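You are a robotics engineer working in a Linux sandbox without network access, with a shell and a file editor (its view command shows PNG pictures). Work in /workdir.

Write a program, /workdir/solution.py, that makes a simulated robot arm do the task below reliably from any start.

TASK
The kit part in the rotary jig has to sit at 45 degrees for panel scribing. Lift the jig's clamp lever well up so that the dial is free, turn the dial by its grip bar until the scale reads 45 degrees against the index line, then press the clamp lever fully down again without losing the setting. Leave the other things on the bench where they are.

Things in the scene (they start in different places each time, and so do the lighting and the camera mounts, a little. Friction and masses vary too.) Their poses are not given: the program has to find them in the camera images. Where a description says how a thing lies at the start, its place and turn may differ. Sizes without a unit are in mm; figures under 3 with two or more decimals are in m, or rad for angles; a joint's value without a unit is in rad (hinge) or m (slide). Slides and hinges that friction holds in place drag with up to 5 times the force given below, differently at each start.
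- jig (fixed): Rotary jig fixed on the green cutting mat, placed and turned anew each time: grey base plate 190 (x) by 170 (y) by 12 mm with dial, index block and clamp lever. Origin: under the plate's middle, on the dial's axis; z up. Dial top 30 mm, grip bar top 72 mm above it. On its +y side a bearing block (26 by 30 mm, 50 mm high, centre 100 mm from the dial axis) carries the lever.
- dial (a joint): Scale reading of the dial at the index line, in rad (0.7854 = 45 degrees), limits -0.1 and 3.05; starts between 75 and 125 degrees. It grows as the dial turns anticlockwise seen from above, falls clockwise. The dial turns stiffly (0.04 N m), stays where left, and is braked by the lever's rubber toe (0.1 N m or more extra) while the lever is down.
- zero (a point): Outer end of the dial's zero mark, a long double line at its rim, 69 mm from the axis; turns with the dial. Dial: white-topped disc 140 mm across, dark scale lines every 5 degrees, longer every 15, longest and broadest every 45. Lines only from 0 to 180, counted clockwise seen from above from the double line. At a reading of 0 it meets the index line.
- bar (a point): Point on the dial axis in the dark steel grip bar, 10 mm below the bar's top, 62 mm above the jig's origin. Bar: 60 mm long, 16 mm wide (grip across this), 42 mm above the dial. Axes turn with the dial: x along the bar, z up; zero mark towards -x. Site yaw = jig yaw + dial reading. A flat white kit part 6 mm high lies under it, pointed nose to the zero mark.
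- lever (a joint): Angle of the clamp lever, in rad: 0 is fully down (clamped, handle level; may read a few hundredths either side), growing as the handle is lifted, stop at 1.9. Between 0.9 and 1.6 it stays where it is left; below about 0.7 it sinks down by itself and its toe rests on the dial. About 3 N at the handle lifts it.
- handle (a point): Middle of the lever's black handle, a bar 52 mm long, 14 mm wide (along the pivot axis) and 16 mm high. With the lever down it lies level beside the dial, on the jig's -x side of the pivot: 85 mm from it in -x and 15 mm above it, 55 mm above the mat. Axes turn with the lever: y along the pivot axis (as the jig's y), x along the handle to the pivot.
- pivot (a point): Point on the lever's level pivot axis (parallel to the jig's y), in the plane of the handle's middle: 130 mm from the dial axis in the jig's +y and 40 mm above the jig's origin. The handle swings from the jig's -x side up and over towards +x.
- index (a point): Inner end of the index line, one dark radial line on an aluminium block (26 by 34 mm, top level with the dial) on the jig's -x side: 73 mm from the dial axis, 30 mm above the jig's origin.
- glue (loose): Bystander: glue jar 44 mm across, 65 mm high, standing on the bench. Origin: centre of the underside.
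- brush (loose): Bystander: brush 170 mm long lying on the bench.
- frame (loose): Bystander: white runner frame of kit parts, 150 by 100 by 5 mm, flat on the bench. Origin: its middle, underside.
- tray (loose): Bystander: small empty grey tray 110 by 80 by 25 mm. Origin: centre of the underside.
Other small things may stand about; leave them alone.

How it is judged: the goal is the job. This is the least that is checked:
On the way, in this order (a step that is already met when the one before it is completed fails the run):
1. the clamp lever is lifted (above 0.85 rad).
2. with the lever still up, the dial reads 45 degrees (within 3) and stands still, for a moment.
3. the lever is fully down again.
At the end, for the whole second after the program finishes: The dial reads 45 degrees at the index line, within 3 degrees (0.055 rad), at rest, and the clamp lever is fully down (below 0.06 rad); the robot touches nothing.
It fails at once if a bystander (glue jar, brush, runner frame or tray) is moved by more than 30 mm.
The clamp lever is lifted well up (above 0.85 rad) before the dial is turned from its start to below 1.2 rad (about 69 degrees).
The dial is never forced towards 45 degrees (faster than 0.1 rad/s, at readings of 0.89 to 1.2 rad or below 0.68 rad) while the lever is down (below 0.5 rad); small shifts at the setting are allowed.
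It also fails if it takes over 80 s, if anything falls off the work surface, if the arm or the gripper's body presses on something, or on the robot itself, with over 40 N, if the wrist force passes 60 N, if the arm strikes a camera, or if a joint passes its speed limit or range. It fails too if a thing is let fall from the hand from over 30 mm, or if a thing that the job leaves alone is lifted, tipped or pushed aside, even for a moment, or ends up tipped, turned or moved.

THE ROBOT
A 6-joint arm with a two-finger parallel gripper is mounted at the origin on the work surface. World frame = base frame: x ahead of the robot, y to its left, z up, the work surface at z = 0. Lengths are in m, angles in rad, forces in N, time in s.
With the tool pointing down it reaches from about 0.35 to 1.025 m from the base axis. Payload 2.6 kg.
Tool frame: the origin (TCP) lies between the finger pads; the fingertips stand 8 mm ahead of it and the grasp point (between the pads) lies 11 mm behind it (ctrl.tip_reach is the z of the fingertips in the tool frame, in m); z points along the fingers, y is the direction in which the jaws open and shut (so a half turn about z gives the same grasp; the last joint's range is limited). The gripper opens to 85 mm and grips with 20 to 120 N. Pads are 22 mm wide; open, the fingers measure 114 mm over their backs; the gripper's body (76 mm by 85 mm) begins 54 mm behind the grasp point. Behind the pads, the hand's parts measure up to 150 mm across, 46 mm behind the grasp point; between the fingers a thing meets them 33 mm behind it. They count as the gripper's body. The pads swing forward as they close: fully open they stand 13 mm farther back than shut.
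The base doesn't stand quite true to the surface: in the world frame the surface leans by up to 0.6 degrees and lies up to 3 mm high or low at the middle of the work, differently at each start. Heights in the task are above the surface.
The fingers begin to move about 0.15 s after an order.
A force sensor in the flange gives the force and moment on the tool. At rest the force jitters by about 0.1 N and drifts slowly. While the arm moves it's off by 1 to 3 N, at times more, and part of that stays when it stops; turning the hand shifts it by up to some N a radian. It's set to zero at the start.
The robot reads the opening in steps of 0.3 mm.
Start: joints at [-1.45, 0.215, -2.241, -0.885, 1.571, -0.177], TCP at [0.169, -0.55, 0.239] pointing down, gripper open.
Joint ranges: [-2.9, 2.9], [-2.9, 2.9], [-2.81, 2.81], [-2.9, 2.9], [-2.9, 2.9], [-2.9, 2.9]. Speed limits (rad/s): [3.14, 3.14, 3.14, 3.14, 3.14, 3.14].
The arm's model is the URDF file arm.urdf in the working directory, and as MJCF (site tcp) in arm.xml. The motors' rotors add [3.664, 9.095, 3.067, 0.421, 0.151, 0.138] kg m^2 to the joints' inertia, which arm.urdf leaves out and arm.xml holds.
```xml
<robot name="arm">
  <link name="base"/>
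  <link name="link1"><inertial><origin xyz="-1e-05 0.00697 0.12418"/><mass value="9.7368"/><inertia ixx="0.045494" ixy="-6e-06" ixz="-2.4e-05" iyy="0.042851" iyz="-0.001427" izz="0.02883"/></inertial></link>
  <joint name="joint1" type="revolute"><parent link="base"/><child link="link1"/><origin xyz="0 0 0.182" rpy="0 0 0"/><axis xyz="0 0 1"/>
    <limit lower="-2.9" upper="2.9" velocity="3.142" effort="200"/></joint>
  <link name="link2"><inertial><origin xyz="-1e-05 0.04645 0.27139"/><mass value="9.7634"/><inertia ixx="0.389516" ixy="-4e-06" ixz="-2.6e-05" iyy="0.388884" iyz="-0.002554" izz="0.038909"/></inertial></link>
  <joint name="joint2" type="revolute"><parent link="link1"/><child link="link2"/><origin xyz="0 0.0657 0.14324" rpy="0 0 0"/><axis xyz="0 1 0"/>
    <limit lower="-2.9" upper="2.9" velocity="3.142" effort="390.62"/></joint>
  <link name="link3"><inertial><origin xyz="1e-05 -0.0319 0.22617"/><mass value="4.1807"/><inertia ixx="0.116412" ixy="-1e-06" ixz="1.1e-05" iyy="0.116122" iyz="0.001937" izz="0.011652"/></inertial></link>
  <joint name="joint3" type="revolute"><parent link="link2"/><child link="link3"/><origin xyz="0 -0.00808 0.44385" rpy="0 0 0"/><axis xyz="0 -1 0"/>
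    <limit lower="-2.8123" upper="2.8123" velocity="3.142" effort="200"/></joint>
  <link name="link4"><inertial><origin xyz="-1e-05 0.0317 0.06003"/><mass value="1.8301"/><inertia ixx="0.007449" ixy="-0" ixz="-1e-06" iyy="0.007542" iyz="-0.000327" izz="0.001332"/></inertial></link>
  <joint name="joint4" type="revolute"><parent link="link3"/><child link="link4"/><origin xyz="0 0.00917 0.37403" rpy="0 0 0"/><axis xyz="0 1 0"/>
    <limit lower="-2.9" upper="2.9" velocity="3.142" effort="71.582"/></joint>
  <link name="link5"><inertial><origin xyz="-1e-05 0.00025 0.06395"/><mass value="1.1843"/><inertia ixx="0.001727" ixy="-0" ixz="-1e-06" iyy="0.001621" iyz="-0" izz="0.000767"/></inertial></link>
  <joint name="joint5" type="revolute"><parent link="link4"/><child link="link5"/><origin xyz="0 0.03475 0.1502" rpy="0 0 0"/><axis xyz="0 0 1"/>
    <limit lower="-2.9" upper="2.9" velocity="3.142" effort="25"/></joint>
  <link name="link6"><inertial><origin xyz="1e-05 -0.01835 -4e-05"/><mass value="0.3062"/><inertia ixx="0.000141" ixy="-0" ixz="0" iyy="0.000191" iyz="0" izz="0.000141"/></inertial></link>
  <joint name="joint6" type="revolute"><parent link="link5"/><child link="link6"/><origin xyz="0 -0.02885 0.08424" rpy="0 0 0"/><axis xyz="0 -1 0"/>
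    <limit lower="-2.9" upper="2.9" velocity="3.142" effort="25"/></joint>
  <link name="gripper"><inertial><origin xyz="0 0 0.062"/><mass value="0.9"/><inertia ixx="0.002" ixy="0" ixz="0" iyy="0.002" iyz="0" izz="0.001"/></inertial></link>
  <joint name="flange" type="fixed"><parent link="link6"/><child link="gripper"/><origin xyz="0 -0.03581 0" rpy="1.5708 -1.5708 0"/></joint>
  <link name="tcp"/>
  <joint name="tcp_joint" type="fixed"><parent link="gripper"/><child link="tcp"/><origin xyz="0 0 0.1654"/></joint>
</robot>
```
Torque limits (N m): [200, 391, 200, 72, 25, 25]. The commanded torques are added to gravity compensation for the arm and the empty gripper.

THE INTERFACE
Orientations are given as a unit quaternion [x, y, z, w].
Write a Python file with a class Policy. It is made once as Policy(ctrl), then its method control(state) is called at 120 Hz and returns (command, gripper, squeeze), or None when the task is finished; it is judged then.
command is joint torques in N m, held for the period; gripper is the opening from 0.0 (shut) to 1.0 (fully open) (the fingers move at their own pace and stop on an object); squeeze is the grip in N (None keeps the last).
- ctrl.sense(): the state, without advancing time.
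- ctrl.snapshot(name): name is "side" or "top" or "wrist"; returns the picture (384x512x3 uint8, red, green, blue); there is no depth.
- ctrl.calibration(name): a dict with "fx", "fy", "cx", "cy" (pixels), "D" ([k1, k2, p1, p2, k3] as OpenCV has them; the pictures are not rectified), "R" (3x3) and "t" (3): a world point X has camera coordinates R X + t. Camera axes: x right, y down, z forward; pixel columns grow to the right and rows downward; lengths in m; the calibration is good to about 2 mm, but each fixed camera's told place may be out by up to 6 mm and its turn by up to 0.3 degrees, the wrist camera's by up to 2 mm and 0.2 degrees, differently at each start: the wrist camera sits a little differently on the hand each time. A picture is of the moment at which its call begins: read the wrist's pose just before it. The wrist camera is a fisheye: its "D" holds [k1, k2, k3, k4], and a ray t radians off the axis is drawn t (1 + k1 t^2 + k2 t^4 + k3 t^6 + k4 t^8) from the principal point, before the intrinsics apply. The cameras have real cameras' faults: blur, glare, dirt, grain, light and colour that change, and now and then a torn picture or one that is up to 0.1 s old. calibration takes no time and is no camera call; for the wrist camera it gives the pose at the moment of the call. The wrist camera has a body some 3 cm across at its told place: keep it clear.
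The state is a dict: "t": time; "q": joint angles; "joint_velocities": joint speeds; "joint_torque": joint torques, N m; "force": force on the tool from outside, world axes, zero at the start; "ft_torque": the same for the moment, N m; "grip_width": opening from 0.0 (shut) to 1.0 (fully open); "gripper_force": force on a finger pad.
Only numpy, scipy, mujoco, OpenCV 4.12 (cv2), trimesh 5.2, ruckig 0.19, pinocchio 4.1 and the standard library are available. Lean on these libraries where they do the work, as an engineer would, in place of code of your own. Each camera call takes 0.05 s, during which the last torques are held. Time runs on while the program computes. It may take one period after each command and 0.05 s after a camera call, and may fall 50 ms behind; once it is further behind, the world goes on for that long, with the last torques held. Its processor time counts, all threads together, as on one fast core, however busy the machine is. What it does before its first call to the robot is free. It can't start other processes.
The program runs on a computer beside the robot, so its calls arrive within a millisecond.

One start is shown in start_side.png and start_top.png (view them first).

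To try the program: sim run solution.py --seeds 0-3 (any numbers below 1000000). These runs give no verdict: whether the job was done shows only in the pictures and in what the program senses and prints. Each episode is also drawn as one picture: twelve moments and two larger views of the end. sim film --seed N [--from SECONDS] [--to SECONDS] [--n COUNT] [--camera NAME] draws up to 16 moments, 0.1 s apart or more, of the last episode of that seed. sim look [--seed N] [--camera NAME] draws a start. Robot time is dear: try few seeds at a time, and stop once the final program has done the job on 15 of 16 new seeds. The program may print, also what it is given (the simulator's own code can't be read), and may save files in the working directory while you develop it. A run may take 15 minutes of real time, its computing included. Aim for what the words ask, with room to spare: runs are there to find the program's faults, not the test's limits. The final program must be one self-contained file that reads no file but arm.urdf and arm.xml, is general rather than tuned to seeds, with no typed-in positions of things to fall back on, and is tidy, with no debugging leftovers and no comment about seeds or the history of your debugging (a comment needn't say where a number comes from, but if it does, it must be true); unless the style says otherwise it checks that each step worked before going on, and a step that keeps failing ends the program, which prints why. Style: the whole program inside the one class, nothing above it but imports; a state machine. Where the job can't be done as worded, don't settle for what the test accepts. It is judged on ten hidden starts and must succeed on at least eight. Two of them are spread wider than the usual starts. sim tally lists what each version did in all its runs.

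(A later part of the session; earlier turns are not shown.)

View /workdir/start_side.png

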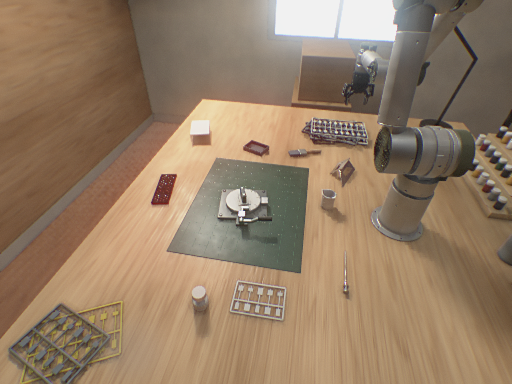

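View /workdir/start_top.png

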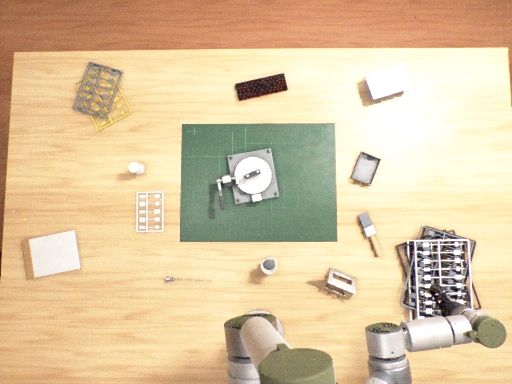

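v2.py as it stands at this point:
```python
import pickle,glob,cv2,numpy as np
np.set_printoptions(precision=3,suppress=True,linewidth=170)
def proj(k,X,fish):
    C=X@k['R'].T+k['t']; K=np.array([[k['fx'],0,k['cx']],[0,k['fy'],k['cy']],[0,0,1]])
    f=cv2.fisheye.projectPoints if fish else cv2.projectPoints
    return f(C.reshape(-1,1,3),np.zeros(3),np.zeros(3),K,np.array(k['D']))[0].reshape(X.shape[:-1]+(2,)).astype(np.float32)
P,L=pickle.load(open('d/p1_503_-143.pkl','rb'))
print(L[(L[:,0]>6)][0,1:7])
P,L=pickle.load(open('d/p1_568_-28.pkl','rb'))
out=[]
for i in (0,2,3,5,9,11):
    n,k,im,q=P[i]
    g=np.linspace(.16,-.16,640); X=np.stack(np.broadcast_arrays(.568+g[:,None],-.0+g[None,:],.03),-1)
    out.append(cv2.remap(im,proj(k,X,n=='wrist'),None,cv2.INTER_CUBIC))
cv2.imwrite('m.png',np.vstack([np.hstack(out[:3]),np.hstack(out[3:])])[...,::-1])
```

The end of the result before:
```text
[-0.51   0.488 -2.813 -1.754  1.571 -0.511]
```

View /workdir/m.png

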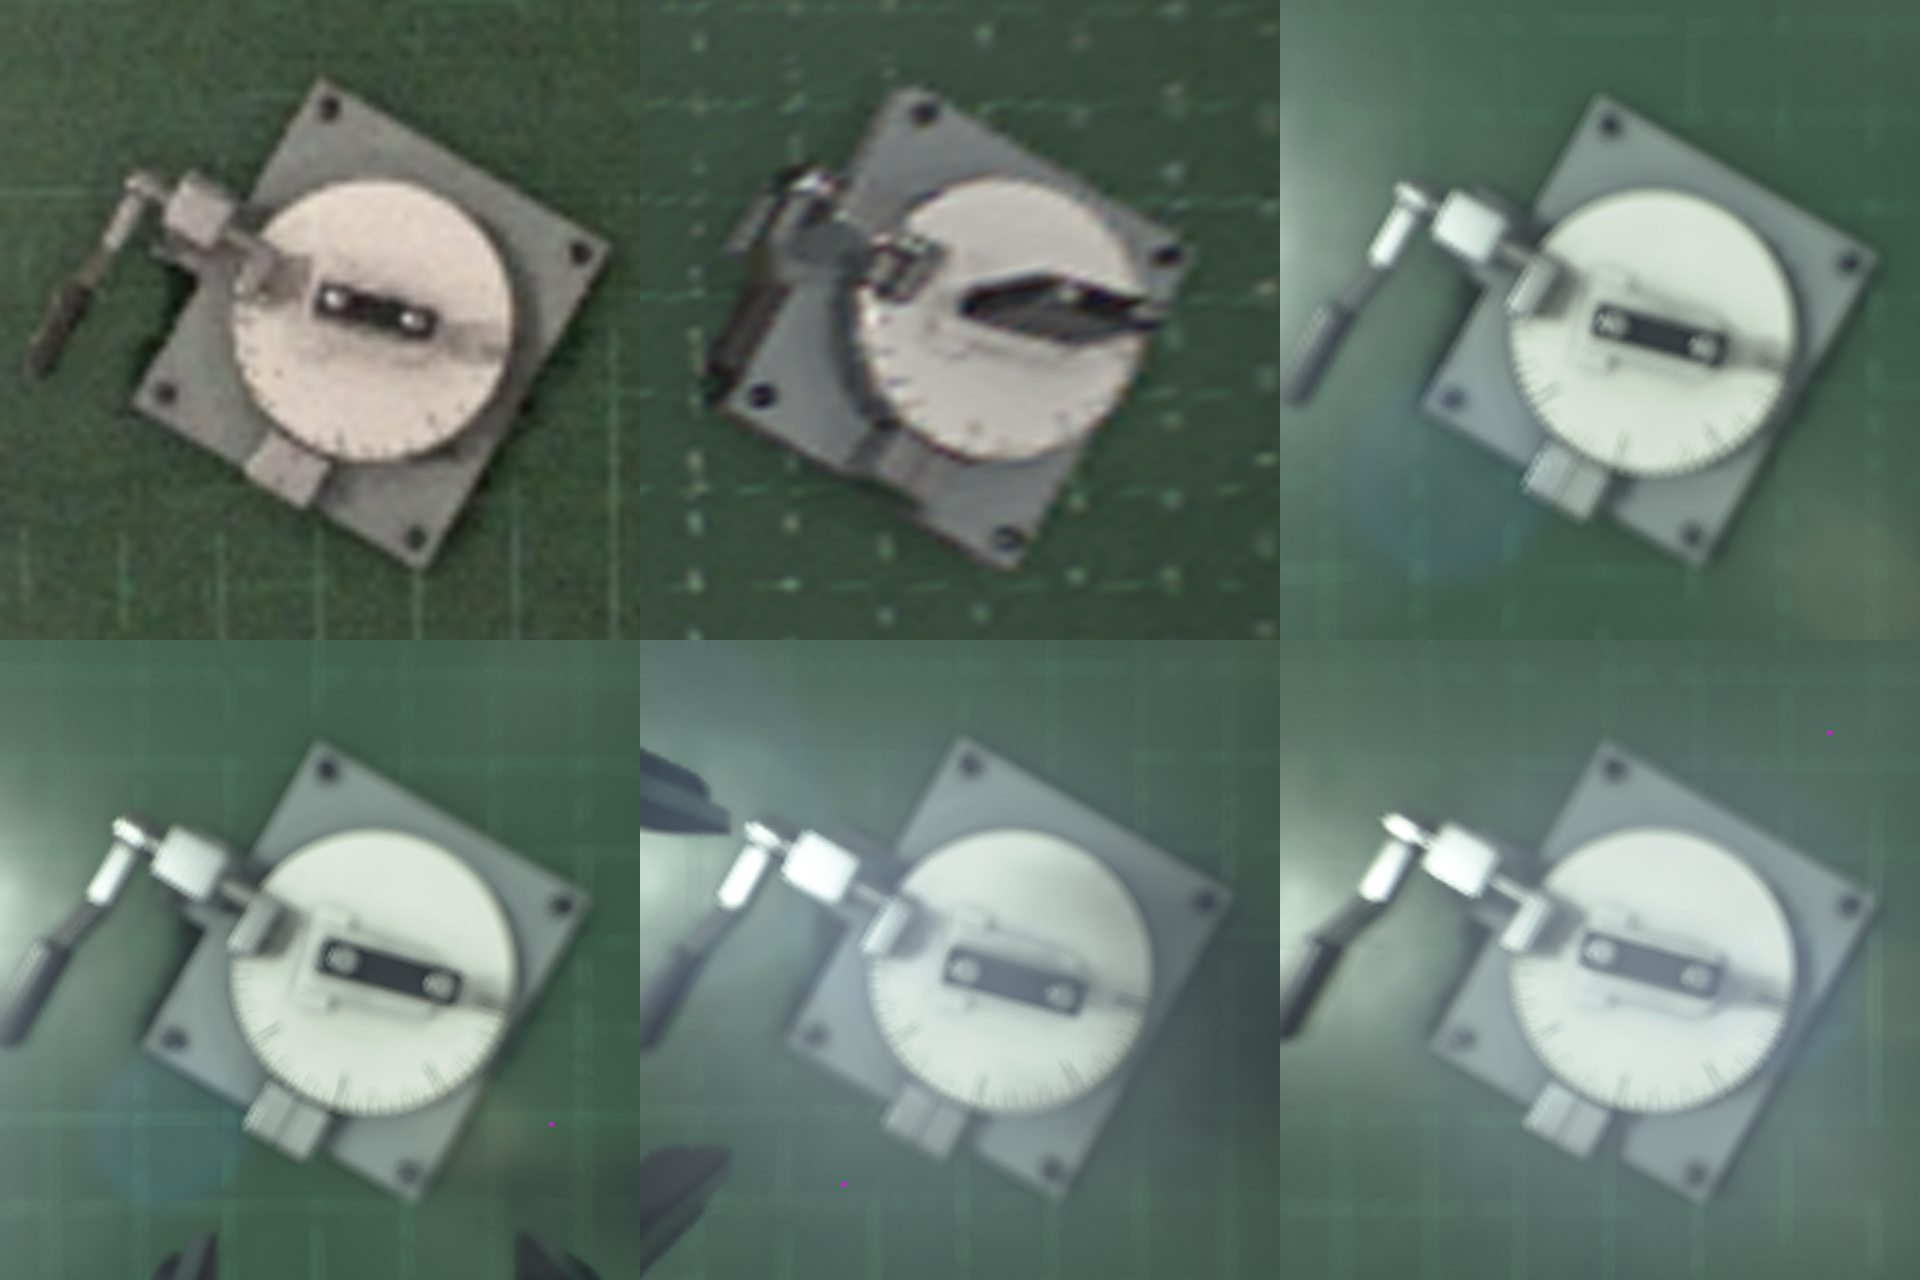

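```bash
cd /workdir; cat > v3.py <<'E'
import pickle,glob,cv2,numpy as np,mujoco
np.set_printoptions(precision=3,suppress=True,linewidth=170)
m=mujoco.MjModel.from_xml_path('arm.xml');d=mujoco.MjData(m);m.opt.gravity[:]=0
for f in glob.glob('d/p1*'):
    P,L=pickle.load(open(f,'rb'))
    r=[]
    for l in L:
        d.qpos[:]=l[1:7];d.qvel[:]=l[7:13];d.qacc[:]=l[25:31];o=np.zeros(6);mujoco.mj_forward(m,d);M=np.zeros((6,6));mujoco.mj_fullM(m,d,M);r.append(l[31:37]-M@l[25:31]-d.qfrc_bias)
    r=np.array(r);v=L[:,7:13]
    for j in range(6):
        k=(abs(v[:,j])>.04)&(abs(L[:,13+j]-L[:,1+j])<.005)
        if k.sum()>10:
            A=np.c_[np.sign(v[k,j]),v[k,j],np.ones(k.sum())];print(j,np.linalg.lstsq(A,r[k,j],rcond=None)[0],k.sum())
    print('noise',L[5:15,1:13].std(0)*1e3)
exec(open('v2.py').read().split("P,L=")[0])
P,L=pickle.load(open('d/p1_568_-28.pkl','rb'))
n,k,im,q=P[5]
g=np.linspace(.11,-.11,1101); c,s=np.cos(-.53),np.sin(-.53); a,b=np.broadcast_arrays(g[:,None],g[None,:])
X=np.stack([.563+c*a-s*b,-.027+s*a+c*b,a*0+.032],-1)
o=cv2.remap(im,proj(k,X,1),None,cv2.INTER_CUBIC)
cv2.imwrite('m.png',np.clip((o[...,::-1].astype(float)-80)*1.6,0,255))
E
python v3.py; for s in $(seq 7 22); do sim look --seed $s --camera top >/dev/null; done; python -c "
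import cv2,numpy as np
I=[cv2.imread(f'pics/look_{i}.png')[80:290,110:420] for i in range(7,23)]
cv2.imwrite('m2.png',np.vstack([np.hstack(I[i:i+4]) for i in range(0,16,4)]))"
```

View /workdir/m.png

View /workdir/m2.png

```text
0 [8.321 4.326 0.025] 751
1 [21.945 14.07   0.304] 423
2 [ 9.19   3.36  -0.179] 630
3 [3.937 1.17  0.001] 572
5 [1.059 0.424 0.   ] 691
noise [0.02  0.046 0.041 0.032 0.014 0.009 0.448 0.625 0.704 0.56  0.599 0.451]
0 [8.315 4.386 0.02 ] 814
1 [21.566 14.203  0.528] 143
2 [ 9.058  4.103 -0.079] 572
3 [ 3.934  1.159 -0.007] 504
5 [1.058 0.425 0.   ] 701
noise [0.016 0.042 0.04  0.038 0.012 0.013 0.508 0.361 0.629 0.604 0.822 0.389]
[ WARN:0@0.683] global loadsave.cpp:1063 imwrite_ Unsupported depth image for selected encoder is fallbacked to CV_8U.
```

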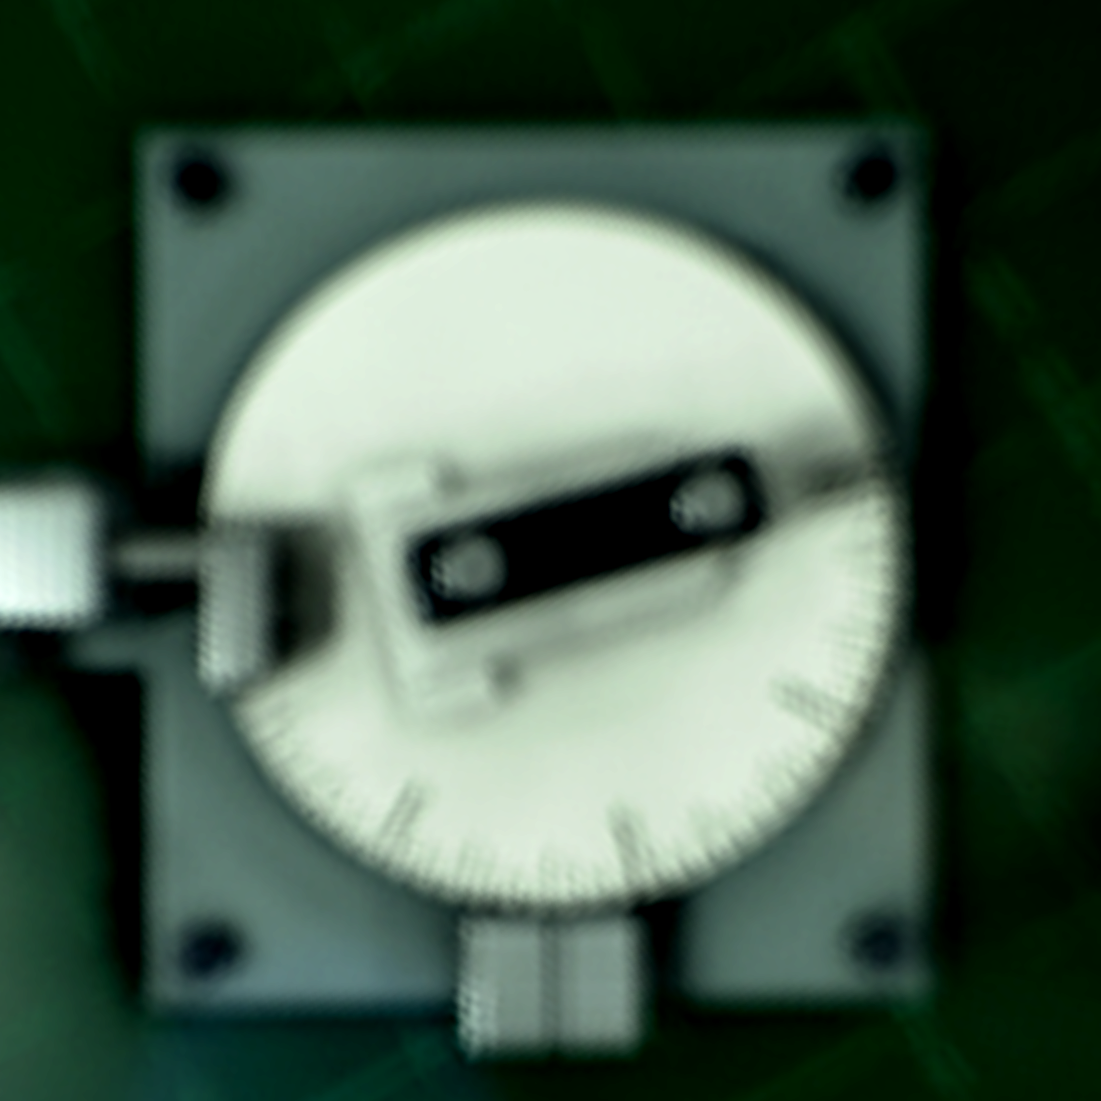

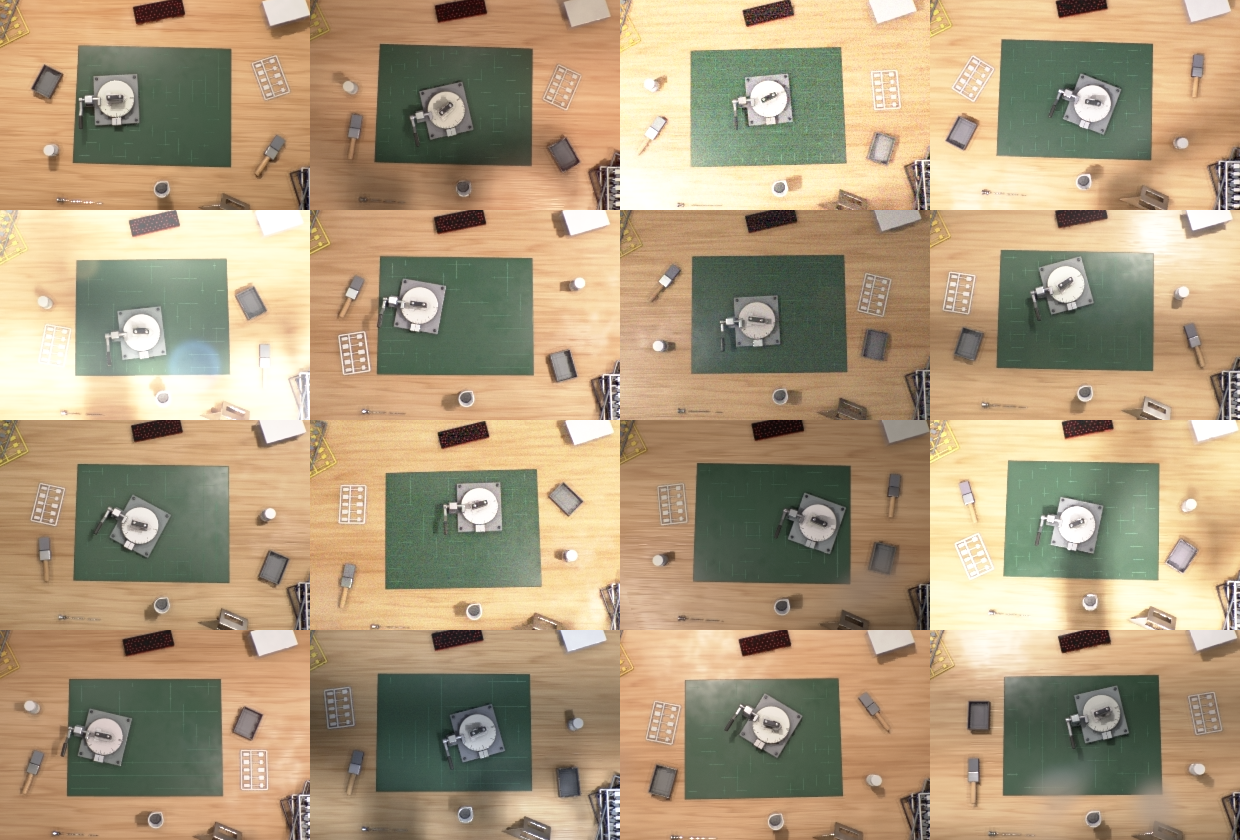

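```bash
cd /workdir; cat > solution.py <<'E'
import cv2
import mujoco
import numpy as np
import ruckig
from scipy.ndimage import gaussian_filter1d, map_coordinates, median_filter
from scipy.optimize import least_squares
from scipy.spatial.transform import Rotation


class Policy:
    """Unclamps the rotary jig, sets its dial to 45 degrees and clamps it again.

    A state machine: find_jig -> inspect, which looks at the jig with the wrist camera and
    picks lift_lever, turn_dial, press_lever or the end. Each of those returns to inspect.
    A state is a generator that yields one command per period and returns the next state.
    Poses are (position, Rotation) pairs in the world frame; units are m, rad, N and s.
    """

    class StepFailed(Exception):
        """A step did not work; the machine backs away and tries again."""

    # The jig, in its own frame.
    PLATE_HALF = (0.095, 0.085)
    PLATE_TOP = 0.012
    DIAL_RADIUS = 0.070
    DIAL_TOP = 0.030
    BAR_TOP = 0.072
    BAR_WIDTH = 0.016
    BAR_GRASP = np.array([0.0, 0.0, 0.064])
    PIVOT = np.array([0.0, 0.130, 0.040])
    PIVOT_TO_HANDLE = np.array([-0.085, 0.0, 0.015])
    HANDLE_WIDTH = 0.014

    # The job.
    SETTING = np.radians(45.0)
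    SET_TOLERANCE = np.radians(1.0)
    CLAMPED_TOLERANCE = np.radians(1.8)
    LEVER_UP = 1.2
    PRESS_FORCE = 10.0
    MAX_TRIES = 3
    TIME_LIMIT = 76.0

    # The robot.
    DT = 1 / 120
    TOOL_DOWN = Rotation.from_euler("x", np.pi)
    GRASP_DEPTH = 0.011
    FULL_OPENING = 0.085
    READY_OPENING = 0.042
    SQUEEZE = 40.0
    VIEW_HEIGHT = 0.10
    TRAVEL_HEIGHT = 0.21
    JOINT_MARGIN = 0.07
    BANDWIDTH = np.array([30.0, 30.0, 30.0, 36.0, 40.0, 40.0])
    DRY_FRICTION = np.array([8.3, 21.8, 9.1, 3.9, 1.0, 1.06])
    VISCOUS_FRICTION = np.array([4.3, 14.0, 3.7, 1.2, 0.4, 0.4])
    GIVE_DAMPING = 1500.0
    GIVE_DEADBAND = 1.5
    BUMP_FORCE = 15.0
    JAM_FORCE = 35.0

    def __init__(self, ctrl):
        self.ctrl = ctrl
        self.model = mujoco.MjModel.from_xml_path("arm.xml")
        self.model.opt.gravity[:] = 0.0  # the robot compensates gravity itself
        self.data = mujoco.MjData(self.model)
        self.templates = self.jig_templates()

        self.sensed = ctrl.sense()
        self.q_ref = np.array(self.sensed["q"])
        self.v_ref = np.zeros(6)
        self.error_sum = np.zeros(6)
        self.force_zero = np.zeros(3)
        self.force = np.zeros(3)
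        self.give = np.zeros(3)
        self.opening = self.FULL_OPENING

        self.jig = None
        self.reading = None
        self.lever = None
        self.lever_tilt = None
        self.turn_trim = 0.0
        self.tries = {}
        self.state = self.find_jig
        self.activity = self.state()

    def control(self, state):
        self.sensed = state
        self.force += 0.4 * (state["force"] - self.force_zero - self.force)
        if state["t"] > self.TIME_LIMIT:
            print(f"Gave up: out of time in {self.state.__name__}.")
            return None
        while True:
            try:
                return next(self.activity), self.opening / self.FULL_OPENING, self.SQUEEZE
            except StopIteration as finished:
                self.state = finished.value
            except self.StepFailed as failure:
                print(f"{self.state.__name__} failed: {failure}.")
                self.state = self.recover
            if self.state is None:
                return None
            self.activity = self.state()

    # ---------------------------------------------------------------- states

    def find_jig(self):
        """Finds the jig roughly in the top camera and brings the hand over it."""
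        view = yield from self.look("top")
        self.jig = self.match_jig(view)
        yield from self.travel(self.view_pose(self.TRAVEL_HEIGHT))
        return self.inspect

    def inspect(self):
        """Measures jig, dial and lever from close by and decides what is left to do."""
        self.opening = self.READY_OPENING
        yield from self.travel(self.view_pose(self.VIEW_HEIGHT))
        view = yield from self.look("wrist")
        self.jig = self.fit_jig(view)
        self.reading = self.read_dial(view)
        self.lever = self.read_lever(view)
        print(f"{self.sensed['t']:.1f} s: dial {np.degrees(self.reading):.1f} deg, "
              f"lever {self.lever:.2f} rad")

        error = abs(self.reading - self.SETTING)
        if self.lever > 0.9:
            step = self.turn_dial if error > self.SET_TOLERANCE else self.press_lever
        elif error > self.CLAMPED_TOLERANCE or "press_lever" not in self.tries:
            step = self.lift_lever
        elif self.lever > 0.1 or not self.pressed:
            step = self.press_lever
        else:
            print("Done: the dial is set and clamped.")
            return None
        return self.attempt(step)

    def lift_lever(self):
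        """Grips the handle and swings it up, the hand turning with it."""
        start = self.lever if self.lever > 0.1 else 0.0
        self.pressed = False
        self.lever_tilt = self.choose_lever_tilt()
        yield from self.grasp(self.handle_pose(start), self.HANDLE_WIDTH)
        yield from self.swing_lever(start, self.LEVER_UP, 0.6)
        yield from self.release(self.handle_pose(self.LEVER_UP), self.HANDLE_WIDTH)
        return self.inspect

    def turn_dial(self):
        """Grips the bar and turns it by what the scale is off."""
        start, goal = self.reading, self.SETTING
        flip = self.choose_bar_flip(start, goal)
        yield from self.grasp(self.bar_pose(start + flip), self.BAR_WIDTH)
        for angle in self.ramp(start, goal, 0.6):
            yield self.comply(self.bar_pose(angle + flip), self.jig[1].apply([0, 0, 1.0]))
        yield from self.release(self.bar_pose(goal + flip), self.BAR_WIDTH)
        return self.inspect

    def press_lever(self):
        """Swings the handle down and presses until the toe is felt bearing on the dial."""
        self.lever_tilt = self.choose_lever_tilt()
        yield from self.grasp(self.handle_pose(self.lever), self.HANDLE_WIDTH)
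        near = min(self.lever, 0.12)
        drag = yield from self.swing_lever(self.lever, near, 0.6)
        for angle in self.ramp(near, -0.15, 0.08):
            if self.force @ self.lift_direction(angle) > max(drag, 0.0) + self.PRESS_FORCE:
                break
            yield self.comply(self.handle_pose(angle), self.lift_direction(angle))
        else:
            raise self.StepFailed("the lever's stop was not felt")
        yield from self.release(self.handle_pose(angle), self.HANDLE_WIDTH)
        if angle > 0.06:
            raise self.StepFailed(f"the lever stuck at {angle:.2f} rad")
        self.pressed = True
        return self.inspect

    def recover(self):
        """Lets go, backs clear of the jig and starts over from the top camera."""
        self.opening = self.READY_OPENING
        yield from self.rest(0.8)
        yield from self.back_away()
        return self.attempt(self.find_jig if self.reading is None else self.inspect)

    def attempt(self, step):
        """Returns the step as the next state, or ends the program if it keeps failing."""
        name = step.__name__
        self.tries[name] = self.tries.get(name, 0) + 1
        if self.tries[name] > self.MAX_TRIES:
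            print(f"Gave up: {name} was tried {self.MAX_TRIES} times and the job is not done.")
            return None
        return step

    # ---------------------------------------------------------------- hand poses

    def in_world(self, points):
        return self.jig[0] + self.jig[1].apply(points)

    def grasp_pose(self, point, turn):
        """TCP pose with the grasp point at a jig point, turned from pointing down."""
        rotation = self.jig[1] * turn * self.TOOL_DOWN
        return self.in_world(point) + rotation.apply([0, 0, self.GRASP_DEPTH]), rotation

    def bar_pose(self, angle):
        return self.grasp_pose(self.BAR_GRASP, Rotation.from_euler("z", angle))

    def handle_pose(self, angle, tilt=None):
        tilt = self.lever_tilt if tilt is None else tilt
        point = self.PIVOT + Rotation.from_euler("y", angle).apply(self.PIVOT_TO_HANDLE)
        return self.grasp_pose(point, Rotation.from_euler("y", angle + tilt))

    def lift_direction(self, angle):
        arm = Rotation.from_euler("y", angle).apply(self.PIVOT_TO_HANDLE)
        return self.jig[1].apply(np.cross([0, 1, 0], arm) / np.linalg.norm(arm))

    def view_pose(self, height):
        """Hand pointing down with the wrist camera over the dial, as near as reach allows."""
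        tcp, hand = self.forward(self.sensed["q"])
        camera = hand.inv().apply(self.camera_place(self.ctrl.calibration("wrist")) - tcp)
        rotation = self.jig[1] * self.TOOL_DOWN
        for share in (1.0, 0.75, 0.5, 0.25, 0.0):
            position = self.in_world([0, 0, height]) - share * rotation.apply([*camera[:2], 0])
            if self.solve((position, rotation)) is not None:
                return position, rotation
        raise self.StepFailed("the jig is out of reach")

    def choose_lever_tilt(self):
        """Leans the hand back as far as reach allows, so the camera stays high in the swing."""
        for tilt in (-0.25, -0.1, 0.05, 0.2, 0.3):
            swing = (self.handle_pose(angle, tilt) for angle in (-0.1, 0.5, self.LEVER_UP))
            if all(self.solve(pose) is not None for pose in swing):
                return tilt
        raise self.StepFailed("the lever is out of reach")

    def choose_bar_flip(self, start, goal):
        """Of the two equal grasps on the bar, the one that turns the last joint less."""
        def last_joint(flip):
            ends = [self.solve(self.bar_pose(angle + flip)) for angle in (start, goal)]
            return max(np.inf if q is None else abs(q[5]) for q in ends)
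        return min((0.0, -np.pi), key=last_joint)

    @staticmethod
    def backed_off(pose, distance):
        return pose[0] - pose[1].apply([0, 0, distance]), pose[1]

    # ---------------------------------------------------------------- handling

    def grasp(self, pose, width):
        """Comes in along the fingers, shuts them and lets the thing centre the hand."""
        position, rotation = self.backed_off(pose, 0.06)
        if max(self.lever, 0.0) > 0.5 and width == self.HANDLE_WIDTH:
            yield from self.rise()
            yield from self.travel((np.r_[position[:2], self.jig[0][2] + self.TRAVEL_HEIGHT], rotation))
        yield from self.travel((position, rotation))
        yield from self.slide(pose[0], 0.08, self.BUMP_FORCE)
        yield from self.zero_force()
        self.give = np.zeros(3)
        self.opening = 0.0
        for _ in range(round(1.1 / self.DT)):
            yield self.comply(pose)
        self.check_grip(width)

    def release(self, pose, width):
        for _ in range(round(0.3 / self.DT)):
            yield self.comply(pose)
        self.check_grip(width)
        self.opening = self.READY_OPENING
        yield from self.hold(0.7)
        if self.sensed["grip_width"] * self.FULL_OPENING < width + 0.012:
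            raise self.StepFailed("the fingers did not open")
        yield from self.back_away()

    def check_grip(self, width):
        held = self.sensed["grip_width"] * self.FULL_OPENING
        if abs(held - width) > 0.005:
            raise self.StepFailed(f"the fingers hold {held * 1e3:.0f} mm, not {width * 1e3:.0f} mm")

    def swing_lever(self, start, goal, speed):
        """Carries the gripped handle along its arc; returns the drag near the end."""
        drags = []
        for angle in self.ramp(start, goal, speed):
            drags.append(self.force @ self.lift_direction(angle))
            yield self.comply(self.handle_pose(angle), self.lift_direction(angle))
        return np.median(drags[-40:])

    def back_away(self):
        """Draws the fingers back; a leaning hand then climbs over the raised lever."""
        position, rotation = self.forward(self.q_ref)
        if self.jig is None or position[2] > self.jig[0][2] + self.TRAVEL_HEIGHT - 0.01:
            return
        yield from self.slide(self.backed_off((position, rotation), 0.06)[0], 0.15, self.JAM_FORCE)
        if rotation.apply([0, 0, 1])[2] > -np.cos(0.5):
            yield from self.rise()
            yield from self.travel(self.view_pose(self.TRAVEL_HEIGHT))

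    def rise(self):
        position, _ = self.forward(self.q_ref)
        yield from self.slide(np.r_[position[:2], self.jig[0][2] + self.TRAVEL_HEIGHT], 0.25, self.JAM_FORCE)

    # ---------------------------------------------------------------- motion

    def profile(self, start, goal, speed, acceleration):
        """Positions, one per period, of a jerk-limited move from rest to rest."""
        count = len(start)
        request, trajectory = ruckig.InputParameter(count), ruckig.Trajectory(count)
        request.current_position, request.target_position = list(start), list(goal)
        request.max_velocity = [speed] * count
        request.max_acceleration = [acceleration] * count
        request.max_jerk = [8 * acceleration] * count
        request.synchronization = ruckig.Synchronization.Phase
        ruckig.Ruckig(count).calculate(request, trajectory)
        for t in np.arange(0.0, trajectory.duration + self.DT, self.DT):
            yield np.array(trajectory.at_time(min(t + self.DT, trajectory.duration))[0])

    def ramp(self, start, goal, speed):
        return (value[0] for value in self.profile([start], [goal], speed, 1.5))

    def travel(self, pose):
        """Free move in joint space."""
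        goal = self.solve(pose)
        if goal is None:
            raise self.StepFailed("a pose is out of reach")
        self.force_zero = self.force_zero + self.force
        self.force = np.zeros(3)
        for q in self.profile(self.q_ref, goal, 1.2, 2.5):
            self.check_force(self.BUMP_FORCE)
            yield self.track(q)

    def slide(self, goal, speed, force_limit):
        """Straight move that keeps the hand's turn."""
        start, rotation = self.forward(self.q_ref)
        for position in self.profile(start, goal, speed, 0.6):
            self.check_force(force_limit)
            yield self.track(self.newton_step(self.q_ref, (position, rotation)))

    def comply(self, pose, driven=np.zeros(3)):
        """Tracks a pose but gives way to force, except along the driven direction."""
        self.check_force(self.JAM_FORCE)
        push = self.force - driven * (driven @ self.force)
        size = np.linalg.norm(push)
        if size > self.GIVE_DEADBAND:
            self.give += push * (1 - self.GIVE_DEADBAND / size) * self.DT / self.GIVE_DAMPING
        if np.linalg.norm(self.give) > 0.012:
            raise self.StepFailed("the hand was drawn off its path")
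        return self.track(self.newton_step(self.q_ref, (pose[0] + self.give, pose[1])))

    def hold(self, duration):
        for _ in range(round(duration / self.DT)):
            yield self.track(self.q_ref)

    def rest(self, duration):
        """Damps the arm and leaves it to its own friction, so that pauses do no harm."""
        for _ in range(round(duration / self.DT)):
            self.q_ref, self.v_ref, self.error_sum = np.array(self.sensed["q"]), np.zeros(6), np.zeros(6)
            yield self.track(self.q_ref)

    def zero_force(self):
        yield from self.hold(0.15)
        readings = []
        for torque in self.hold(0.1):
            readings.append(self.sensed["force"])
            yield torque
        self.force_zero, self.force = np.mean(readings, axis=0), np.zeros(3)

    def check_force(self, limit):
        if np.linalg.norm(self.force) > limit:
            raise self.StepFailed(f"met a force of {np.linalg.norm(self.force):.0f} N")

    def track(self, q_next):
        """Computed-torque PID with friction feed-forward, to reach q_next in one period."""
        q, v, w = self.sensed["q"], self.sensed["joint_velocities"], self.BANDWIDTH
        v_next = (q_next - self.q_ref) / self.DT
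        feed = np.clip((v_next - self.v_ref) / self.DT, -3.0, 3.0)
        error = self.q_ref - q
        self.error_sum = np.clip(self.error_sum + error * self.DT, -0.002, 0.002)
        self.data.qpos[:], self.data.qvel[:] = q, v
        mujoco.mj_forward(self.model, self.data)
        torque = np.zeros(6)
        wanted = feed + w**2 * error + 1.5 * w * (self.v_ref - v) + 0.12 * w**3 * self.error_sum
        mujoco.mj_mulM(self.model, self.data, torque, wanted)
        torque += self.data.qfrc_bias + self.VISCOUS_FRICTION * v_next
        torque += 0.9 * self.DRY_FRICTION * np.tanh(v_next / 0.004)
        self.q_ref, self.v_ref = q_next, v_next
        return torque

    # ---------------------------------------------------------------- kinematics

    def forward(self, q):
        self.data.qpos[:] = q
        mujoco.mj_kinematics(self.model, self.data)
        site = self.data.site("tcp")
        return site.xpos.copy(), Rotation.from_matrix(site.xmat.reshape(3, 3))

    def newton_step(self, q, pose):
        position, rotation = self.forward(q)
        mujoco.mj_comPos(self.model, self.data)
        jacobian = np.zeros((6, 6))
        mujoco.mj_jacSite(self.model, self.data, jacobian[:3], jacobian[3:], self.data.site("tcp").id)
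        error = np.r_[pose[0] - position, (pose[1] * rotation.inv()).as_rotvec()]
        step = np.linalg.solve(jacobian, error)
        return q + step / max(1.0, np.abs(step).max() / 0.5)

    def solve(self, pose):
        """Elbow-up joint angles for a pose, or None if they are not well inside the ranges."""
        heading = np.arctan2(pose[0][1], pose[0][0])
        jaws = pose[1].apply([0, -1, 0])
        twist = (heading - np.arctan2(-jaws[0], jaws[1]) + np.pi) % (2 * np.pi) - np.pi
        q = np.array([heading, 0.3, -2.3, -1.0, np.pi / 2, twist])
        for _ in range(20):
            q, previous = self.newton_step(q, pose), q
            if np.abs(q - previous).max() < 1e-4:
                inside = np.abs(q) < self.model.jnt_range[:, 1] - self.JOINT_MARGIN
                return q if inside.all() else None
        return None

    # ---------------------------------------------------------------- vision

    def look(self, camera):
        """A still view: the median of three pictures, which drops torn ones and some grain."""
        yield from self.hold(0.15)
        yield from self.rest(0.2)
        view = dict(self.ctrl.calibration(camera), fisheye=camera == "wrist")
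        pictures = []
        for _ in range(3):
            pictures.append(self.ctrl.snapshot(camera))
            yield np.zeros(6)
        view["picture"] = np.median(np.float32(pictures), axis=0)
        return view

    @staticmethod
    def camera_place(view):
        return -view["R"].T @ view["t"]

    @staticmethod
    def sample(view, points, weights=(1 / 3, 1 / 3, 1 / 3)):
        """Brightness, as the given mix of red, green and blue, seen at world points."""
        intrinsics = np.array([[view["fx"], 0, view["cx"]], [0, view["fy"], view["cy"]], [0, 0, 1]])
        in_camera = points.reshape(-1, 1, 3) @ view["R"].T + view["t"]
        project = cv2.fisheye.projectPoints if view["fisheye"] else cv2.projectPoints
        pixels = project(in_camera, np.zeros(3), np.zeros(3), intrinsics, np.asarray(view["D"]))[0]
        grey = view["picture"] @ np.float32(weights)
        values = map_coordinates(grey, pixels.reshape(-1, 2).T[::-1], order=1, mode="nearest")
        return values.reshape(points.shape[:-1])

    def sample_jig(self, view, points, **options):
        return self.sample(view, self.in_world(points.reshape(-1, 3)).reshape(points.shape), **options)

    @staticmethod
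    def grid(x, y, z):
        return np.stack(np.broadcast_arrays(x, y, z), axis=-1)

    MAP_STEP = 0.004

    def jig_templates(self):
        """The jig's brightness in red light seen from above, drawn at every few degrees."""
        axis = np.arange(-31, 32) * self.MAP_STEP
        templates = {}
        for yaw in np.radians(np.arange(-180, 180, 5)):
            x = np.cos(yaw) * axis[:, None] + np.sin(yaw) * axis
            y = np.cos(yaw) * axis - np.sin(yaw) * axis[:, None]
            drawing = np.full(x.shape, 0.2, np.float32)
            drawing[(abs(x) < self.PLATE_HALF[0]) & (abs(y) < self.PLATE_HALF[1])] = 0.55
            drawing[(abs(x + 0.086) < 0.013) & (abs(y) < 0.017)] = 0.8
            drawing[(abs(x) < 0.013) & (abs(y - 0.1) < 0.015)] = 0.8
            drawing[np.hypot(x, y) < self.DIAL_RADIUS] = 1.0
            drawing[(abs(x) < 0.012) & (abs(y) < 0.028)] = 0.5
            templates[yaw] = cv2.GaussianBlur(drawing, (0, 0), 0.8)
        return templates

    def match_jig(self, view):
        """Rough jig pose, by matching the drawings to a map of the bench within reach."""
        xs, ys = np.arange(0.25, 1.05, self.MAP_STEP), np.arange(-0.55, 0.55, self.MAP_STEP)
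        bench = self.sample(view, self.grid(xs[:, None], ys, self.DIAL_TOP), (1, 0, 0))
        matches = []
        for yaw, template in self.templates.items():
            _, score, _, corner = cv2.minMaxLoc(cv2.matchTemplate(bench, template, cv2.TM_CCOEFF_NORMED))
            half = len(template) // 2
            matches.append((score, xs[corner[1] + half], ys[corner[0] + half], yaw))
        score, x, y, yaw = max(matches)
        if score < 0.5:
            raise self.StepFailed("no jig in the top picture")
        return np.array([x, y, 0.0]), Rotation.from_euler("z", yaw)

    def jig_outline(self):
        """Points and outward normals on the dial's rim and on the plate's open edges."""
        angles = np.radians(np.r_[-165:66:3, 120:166:3])
        rim_normals = self.grid(np.cos(angles), np.sin(angles), 0.0)
        points, normals = [rim_normals * self.DIAL_RADIUS + [0, 0, self.DIAL_TOP]], [rim_normals]
        along = np.r_[np.linspace(-0.9, -0.45, 12), np.linspace(0.45, 0.9, 12)]
        half_x, half_y = self.PLATE_HALF
        for side in (-1.0, 1.0):
            points += [self.grid(side * half_x, along * half_y, self.PLATE_TOP),
                       self.grid(along * half_x, side * half_y, self.PLATE_TOP)]
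            normals += [np.tile([side, 0, 0], (len(along), 1)), np.tile([0, side, 0], (len(along), 1))]
        return np.vstack(points), np.vstack(normals), len(angles)

    def fit_jig(self, view):
        """Fits the outline to the bright-to-dark edges near it, rim first, ever more narrowly."""
        all_points, all_normals, rim_count = self.jig_outline()
        eye = self.camera_place(view)
        pose = np.r_[self.jig[0], self.jig[1].as_rotvec()[2]]
        for reach, count in ((0.018, rim_count), (0.008, None), (0.004, None), (0.003, None)):
            points, normals = all_points[:count], all_normals[:count]
            offsets = np.arange(-reach - 0.002, reach + 0.002, 0.0004)
            lines = points[:, None] + normals[:, None] * offsets[:, None]
            lines = lines @ Rotation.from_euler("z", pose[3]).as_matrix().T + pose[:3]
            slope = gaussian_filter1d(self.sample(view, lines, (0.6, 0.1, 0.3)), 2.0, order=1)
            rays = lines[np.arange(len(lines)), 5 + slope[:, 5:-5].argmin(axis=1)] - eye

            def misses(guess):
                seen = eye + rays * ((guess[2] + points[:, 2] - eye[2]) / rays[:, 2])[:, None]
                seen = Rotation.from_euler("z", -guess[3]).apply(seen - guess[:3])
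                return ((seen - points) * normals).sum(axis=1)

            def residuals(guess, start=pose):
                return np.r_[misses(guess), (guess - start) * [0, 0, 0.1, 0.02]]

            pose = least_squares(residuals, pose, loss="cauchy", f_scale=reach / 8,
                                 x_scale=[1, 1, 3, 10], max_nfev=20).x
        on_edge = np.abs(misses(pose)) < 0.001
        self.dbg = (on_edge[:rim_count].mean(), on_edge[rim_count:].mean())
        if on_edge[:rim_count].mean() < 0.6 or on_edge[rim_count:].mean() < 0.45 or abs(pose[2]) > 0.015:
            raise self.StepFailed("the jig's outline does not fit the wrist picture")
        return pose[:3], Rotation.from_euler("z", pose[3])

    def read_dial(self, view):
        """The bar's direction gives the reading roughly, the scale lines give it finely."""
        step = np.radians(0.25)
        rough = np.radians(np.arange(-5.0, 175.0))[:, None, None]
        along, across = np.linspace(-0.028, 0.028, 15)[:, None], np.array([-0.006, 0.006])
        bar = self.grid(along * np.cos(rough) - across * np.sin(rough),
                        along * np.sin(rough) + across * np.cos(rough), self.BAR_TOP)
        rough = rough.flat[gaussian_filter1d(self.sample_jig(view, bar).mean(axis=(1, 2)), 2, mode="wrap").argmin()]

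        angles = np.arange(0.0, 2 * np.pi, step)

        def line_darkness(inner, outer):
            radii = np.linspace(inner, outer, 7)[:, None]
            ring = self.grid(-radii * np.cos(angles), -radii * np.sin(angles), self.DIAL_TOP)
            light = gaussian_filter1d(self.sample_jig(view, ring).mean(axis=0), 1.5, mode="wrap")
            flanks = np.minimum(np.roll(light, 10), np.roll(light, -10))
            return (flanks - light) / (flanks + 1.0)

        readings = rough + np.arange(-80, 81) * step / 2
        score = 0.0
        for labels, inner in ((range(45, 180, 45), 0.053), (range(15, 180, 15), 0.060), (range(5, 180, 5), 0.064)):
            darkness = line_darkness(inner, min(inner + 0.008, 0.067))
            at = readings[:, None] - np.radians(labels)
            score = score + np.interp(at, angles, darkness, period=2 * np.pi).mean(axis=1)
        reading = readings[score.argmax()]
        index = np.roll(line_darkness(0.077, 0.095), 20)[:41]
        self.dbg += (np.degrees(rough - reading), score.max(), score[abs(readings - reading) > .05].max(), (index.argmax() - 20) / 4, index.max())
        if abs(reading - rough) > np.radians(6) or score.max() < 0.03:
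            raise self.StepFailed("the scale cannot be read")
        return reading

    def read_lever(self, view):
        """The lever angle at which the handle shows darkest against both its flanks."""
        angles = np.arange(-0.1, 1.9, 0.01)
        strips = self.PIVOT_TO_HANDLE + self.grid(
            np.linspace(-0.022, 0.022, 9)[:, None], np.array([-0.017, -0.003, 0.003, 0.014]), 0.0)
        points = np.array([strips @ turn.T for turn in Rotation.from_euler("y", angles).as_matrix()])
        light = np.log(self.sample_jig(view, points + self.PIVOT, weights=(0, 1, 0)) + 5.0)
        contrast = np.minimum(light[..., 0], light[..., 3]) - np.maximum(light[..., 1], light[..., 2])
        contrast = gaussian_filter1d(contrast.mean(axis=1), 2)
        self.dbg += (contrast.max(), contrast[abs(angles - angles[contrast.argmax()]) > .3].max())
        if contrast.max() < 0.05:
            raise self.StepFailed("the lever's handle cannot be seen")
        return angles[contrast.argmax()]
E
cat > off.py <<'E'
import pickle,glob,time,numpy as np,cv2
from solution import Policy
np.set_printoptions(precision=4,suppress=True,linewidth=170)
class C:
    def sense(s): return dict(q=np.zeros(6))
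p=Policy(C())
for f in sorted(glob.glob('d/p1*')):
    P,L=pickle.load(open(f,'rb'))
    V=lambda i:dict(P[i][1],picture=np.float32(P[i][2]),fisheye=P[i][0]=='wrist')
    t=time.process_time();j=p.match_jig(V(0));print(j[0],j[1].as_rotvec(degrees=True)[2],time.process_time()-t)
    for i in range(3,13):
        p.jig=j;t=time.process_time()
        try:
            p.jig=p.fit_jig(V(i));r=p.read_dial(V(i));l=p.read_lever(V(i))
            print(p.jig[0],'%.2f %.2f %.2f'%(p.jig[1].as_rotvec(degrees=True)[2],np.degrees(r),l),np.array(p.dbg),'%.2f'%(time.process_time()-t))
        except p.StepFailed as e: print(e,p.dbg)
k=P[0][1]
for s in range(1,23):
    v=dict(k,picture=np.float32(cv2.imread(f'pics/look_{s}.png')[...,::-1]),fisheye=False)
    p.jig=j=p.match_jig(v);p.sensed={}
    print(s,j[0],j[1].as_rotvec(degrees=True)[2],p.choose_lever_tilt())
E
python off.py
```

```text
[ 0.622 -0.034  0.   ] -5.0 0.1369138889999999
the jig's outline does not fit the wrist picture (np.float64(0.4946236559139785), np.float64(0.7395833333333334))
the jig's outline does not fit the wrist picture (np.float64(0.4731182795698925), np.float64(0.6875))
the jig's outline does not fit the wrist picture (np.float64(0.5806451612903226), np.float64(0.8020833333333334))
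the jig's outline does not fit the wrist picture (np.float64(0.5161290322580645), np.float64(0.7916666666666666))
the jig's outline does not fit the wrist picture (np.float64(0.4838709677419355), np.float64(0.65625))
the jig's outline does not fit the wrist picture (np.float64(0.41935483870967744), np.float64(0.6666666666666666))
the scale cannot be read (np.float64(0.6989247311827957), np.float64(0.7395833333333334), np.float64(-6.249999999999999), np.float64(-0.1980608843599579), np.float64(-0.22996695066784215), np.float64(0.0), np.float32(0.05558538))
the scale cannot be read (np.float64(0.6129032258064516), np.float64(0.7604166666666666), np.float64(-6.000000000000002), np.float64(-0.20283835831932706), np.float64(-0.22874411248724913), np.float64(0.0), np.float32(0.053638544))
the jig's outline does not fit the wrist picture (np.float64(0.5268817204301075), np.float64(0.6041666666666666))
the jig's outline does not fit the wrist picture (np.float64(0.5161290322580645), np.float64(0.6354166666666666))
[ 0.57  -0.026  0.   ] -29.999999999999996 0.0801183769999998
the scale cannot be read (np.float64(0.8279569892473119), np.float64(0.96875), np.float64(8.750000000000004), np.float64(-0.01487320758294269), np.float64(-0.01831141915152197), np.float64(0.5), np.float32(0.057043068))
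the scale cannot be read (np.float64(0.8279569892473119), np.float64(0.9583333333333334), np.float64(1.0000000000000013), np.float64(-0.016432042295230095), np.float64(-0.01691532137911348), np.float64(0.5), np.float32(0.057693608))
the scale cannot be read (np.float64(0.7311827956989247), np.float64(0.9166666666666666), np.float64(-0.7500000000000042), np.float64(0.005410929477936602), np.float64(-0.00860237011335904), np.float64(0.75), np.float32(0.08461168))
the scale cannot be read (np.float64(0.7526881720430108), np.float64(0.9375), np.float64(-0.7500000000000042), np.float64(0.00565495728968636), np.float64(-0.009524528118348358), np.float64(0.75), np.float32(0.08349719))
the scale cannot be read (np.float64(0.8064516129032258), np.float64(0.90625), np.float64(-0.7500000000000042), np.float64(0.007526311784094075), np.float64(-0.036396879813016786), np.float64(0.75), np.float32(0.09214963))
the scale cannot be read (np.float64(0.8064516129032258), np.float64(0.9166666666666666), np.float64(-0.7500000000000042), np.float64(0.006880129189610749), np.float64(-0.03523513580631119), np.float64(0.75), np.float32(0.09258657))
the scale cannot be read (np.float64(0.7634408602150538), np.float64(0.9583333333333334), np.float64(-1.0000000000000013), np.float64(0.0034688833609787303), np.float64(0.0015926678990540925), np.float64(0.25), np.float32(0.047770914))
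the scale cannot be read (np.float64(0.7634408602150538), np.float64(0.9895833333333334), np.float64(-1.0000000000000013), np.float64(0.004461983172928511), np.float64(0.0008650846147187162), np.float64(0.25), np.float32(0.048468024))
the scale cannot be read (np.float64(0.7526881720430108), np.float64(0.96875), np.float64(6.999999999999997), np.float64(0.001714503497712559), np.float64(-0.0016099109560315586), np.float64(1.0), np.float32(0.04919444))
the scale cannot be read (np.float64(0.7741935483870968), np.float64(0.9895833333333334), np.float64(6.999999999999997), np.float64(0.0006902252059346867), np.float64(-0.001397636841914053), np.float64(0.75), np.float32(0.048899144))
1 [ 0.594 -0.01   0.   ] 0.0 -0.25
2 [ 0.57  -0.026  0.   ] -29.999999999999996 -0.25
3 [ 0.646 -0.062  0.   ] -5.0 -0.25
4 [0.614 0.058 0.   ] -14.999999999999998 -0.25
5 [ 0.67  -0.098  0.   ] -20.0 -0.25
6 [ 0.574 -0.042  0.   ] -10.0 -0.25
7 [0.606 0.118 0.   ] 5.0 -0.25
8 [0.562 0.038 0.   ] 14.999999999999998 -0.25
9 [ 0.606 -0.01   0.   ] 5.0 -0.25
10 [ 0.59  -0.062  0.   ] -20.0 -0.25
11 [0.514 0.014 0.   ] 5.0 -0.1
12 [0.618 0.138 0.   ] -10.0 -0.25
13 [0.562 0.038 0.   ] 5.0 -0.25
14 [0.702 0.038 0.   ] 14.999999999999998 -0.25
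15 [0.578 0.022 0.   ] -29.999999999999996 -0.25
16 [ 0.658 -0.09   0.   ] 5.0 -0.25
17 [ 0.594 -0.198  0.   ] -20.0 -0.25
18 [ 0.582 -0.002  0.   ] -10.0 -0.25
19 [0.574 0.158 0.   ] -14.999999999999998 -0.25
20 [ 0.59  -0.082  0.   ] 14.999999999999998 -0.25
21 [ 0.622 -0.018  0.   ] -29.999999999999996 -0.25
22 [ 0.666 -0.098  0.   ] 10.0 -0.25
```

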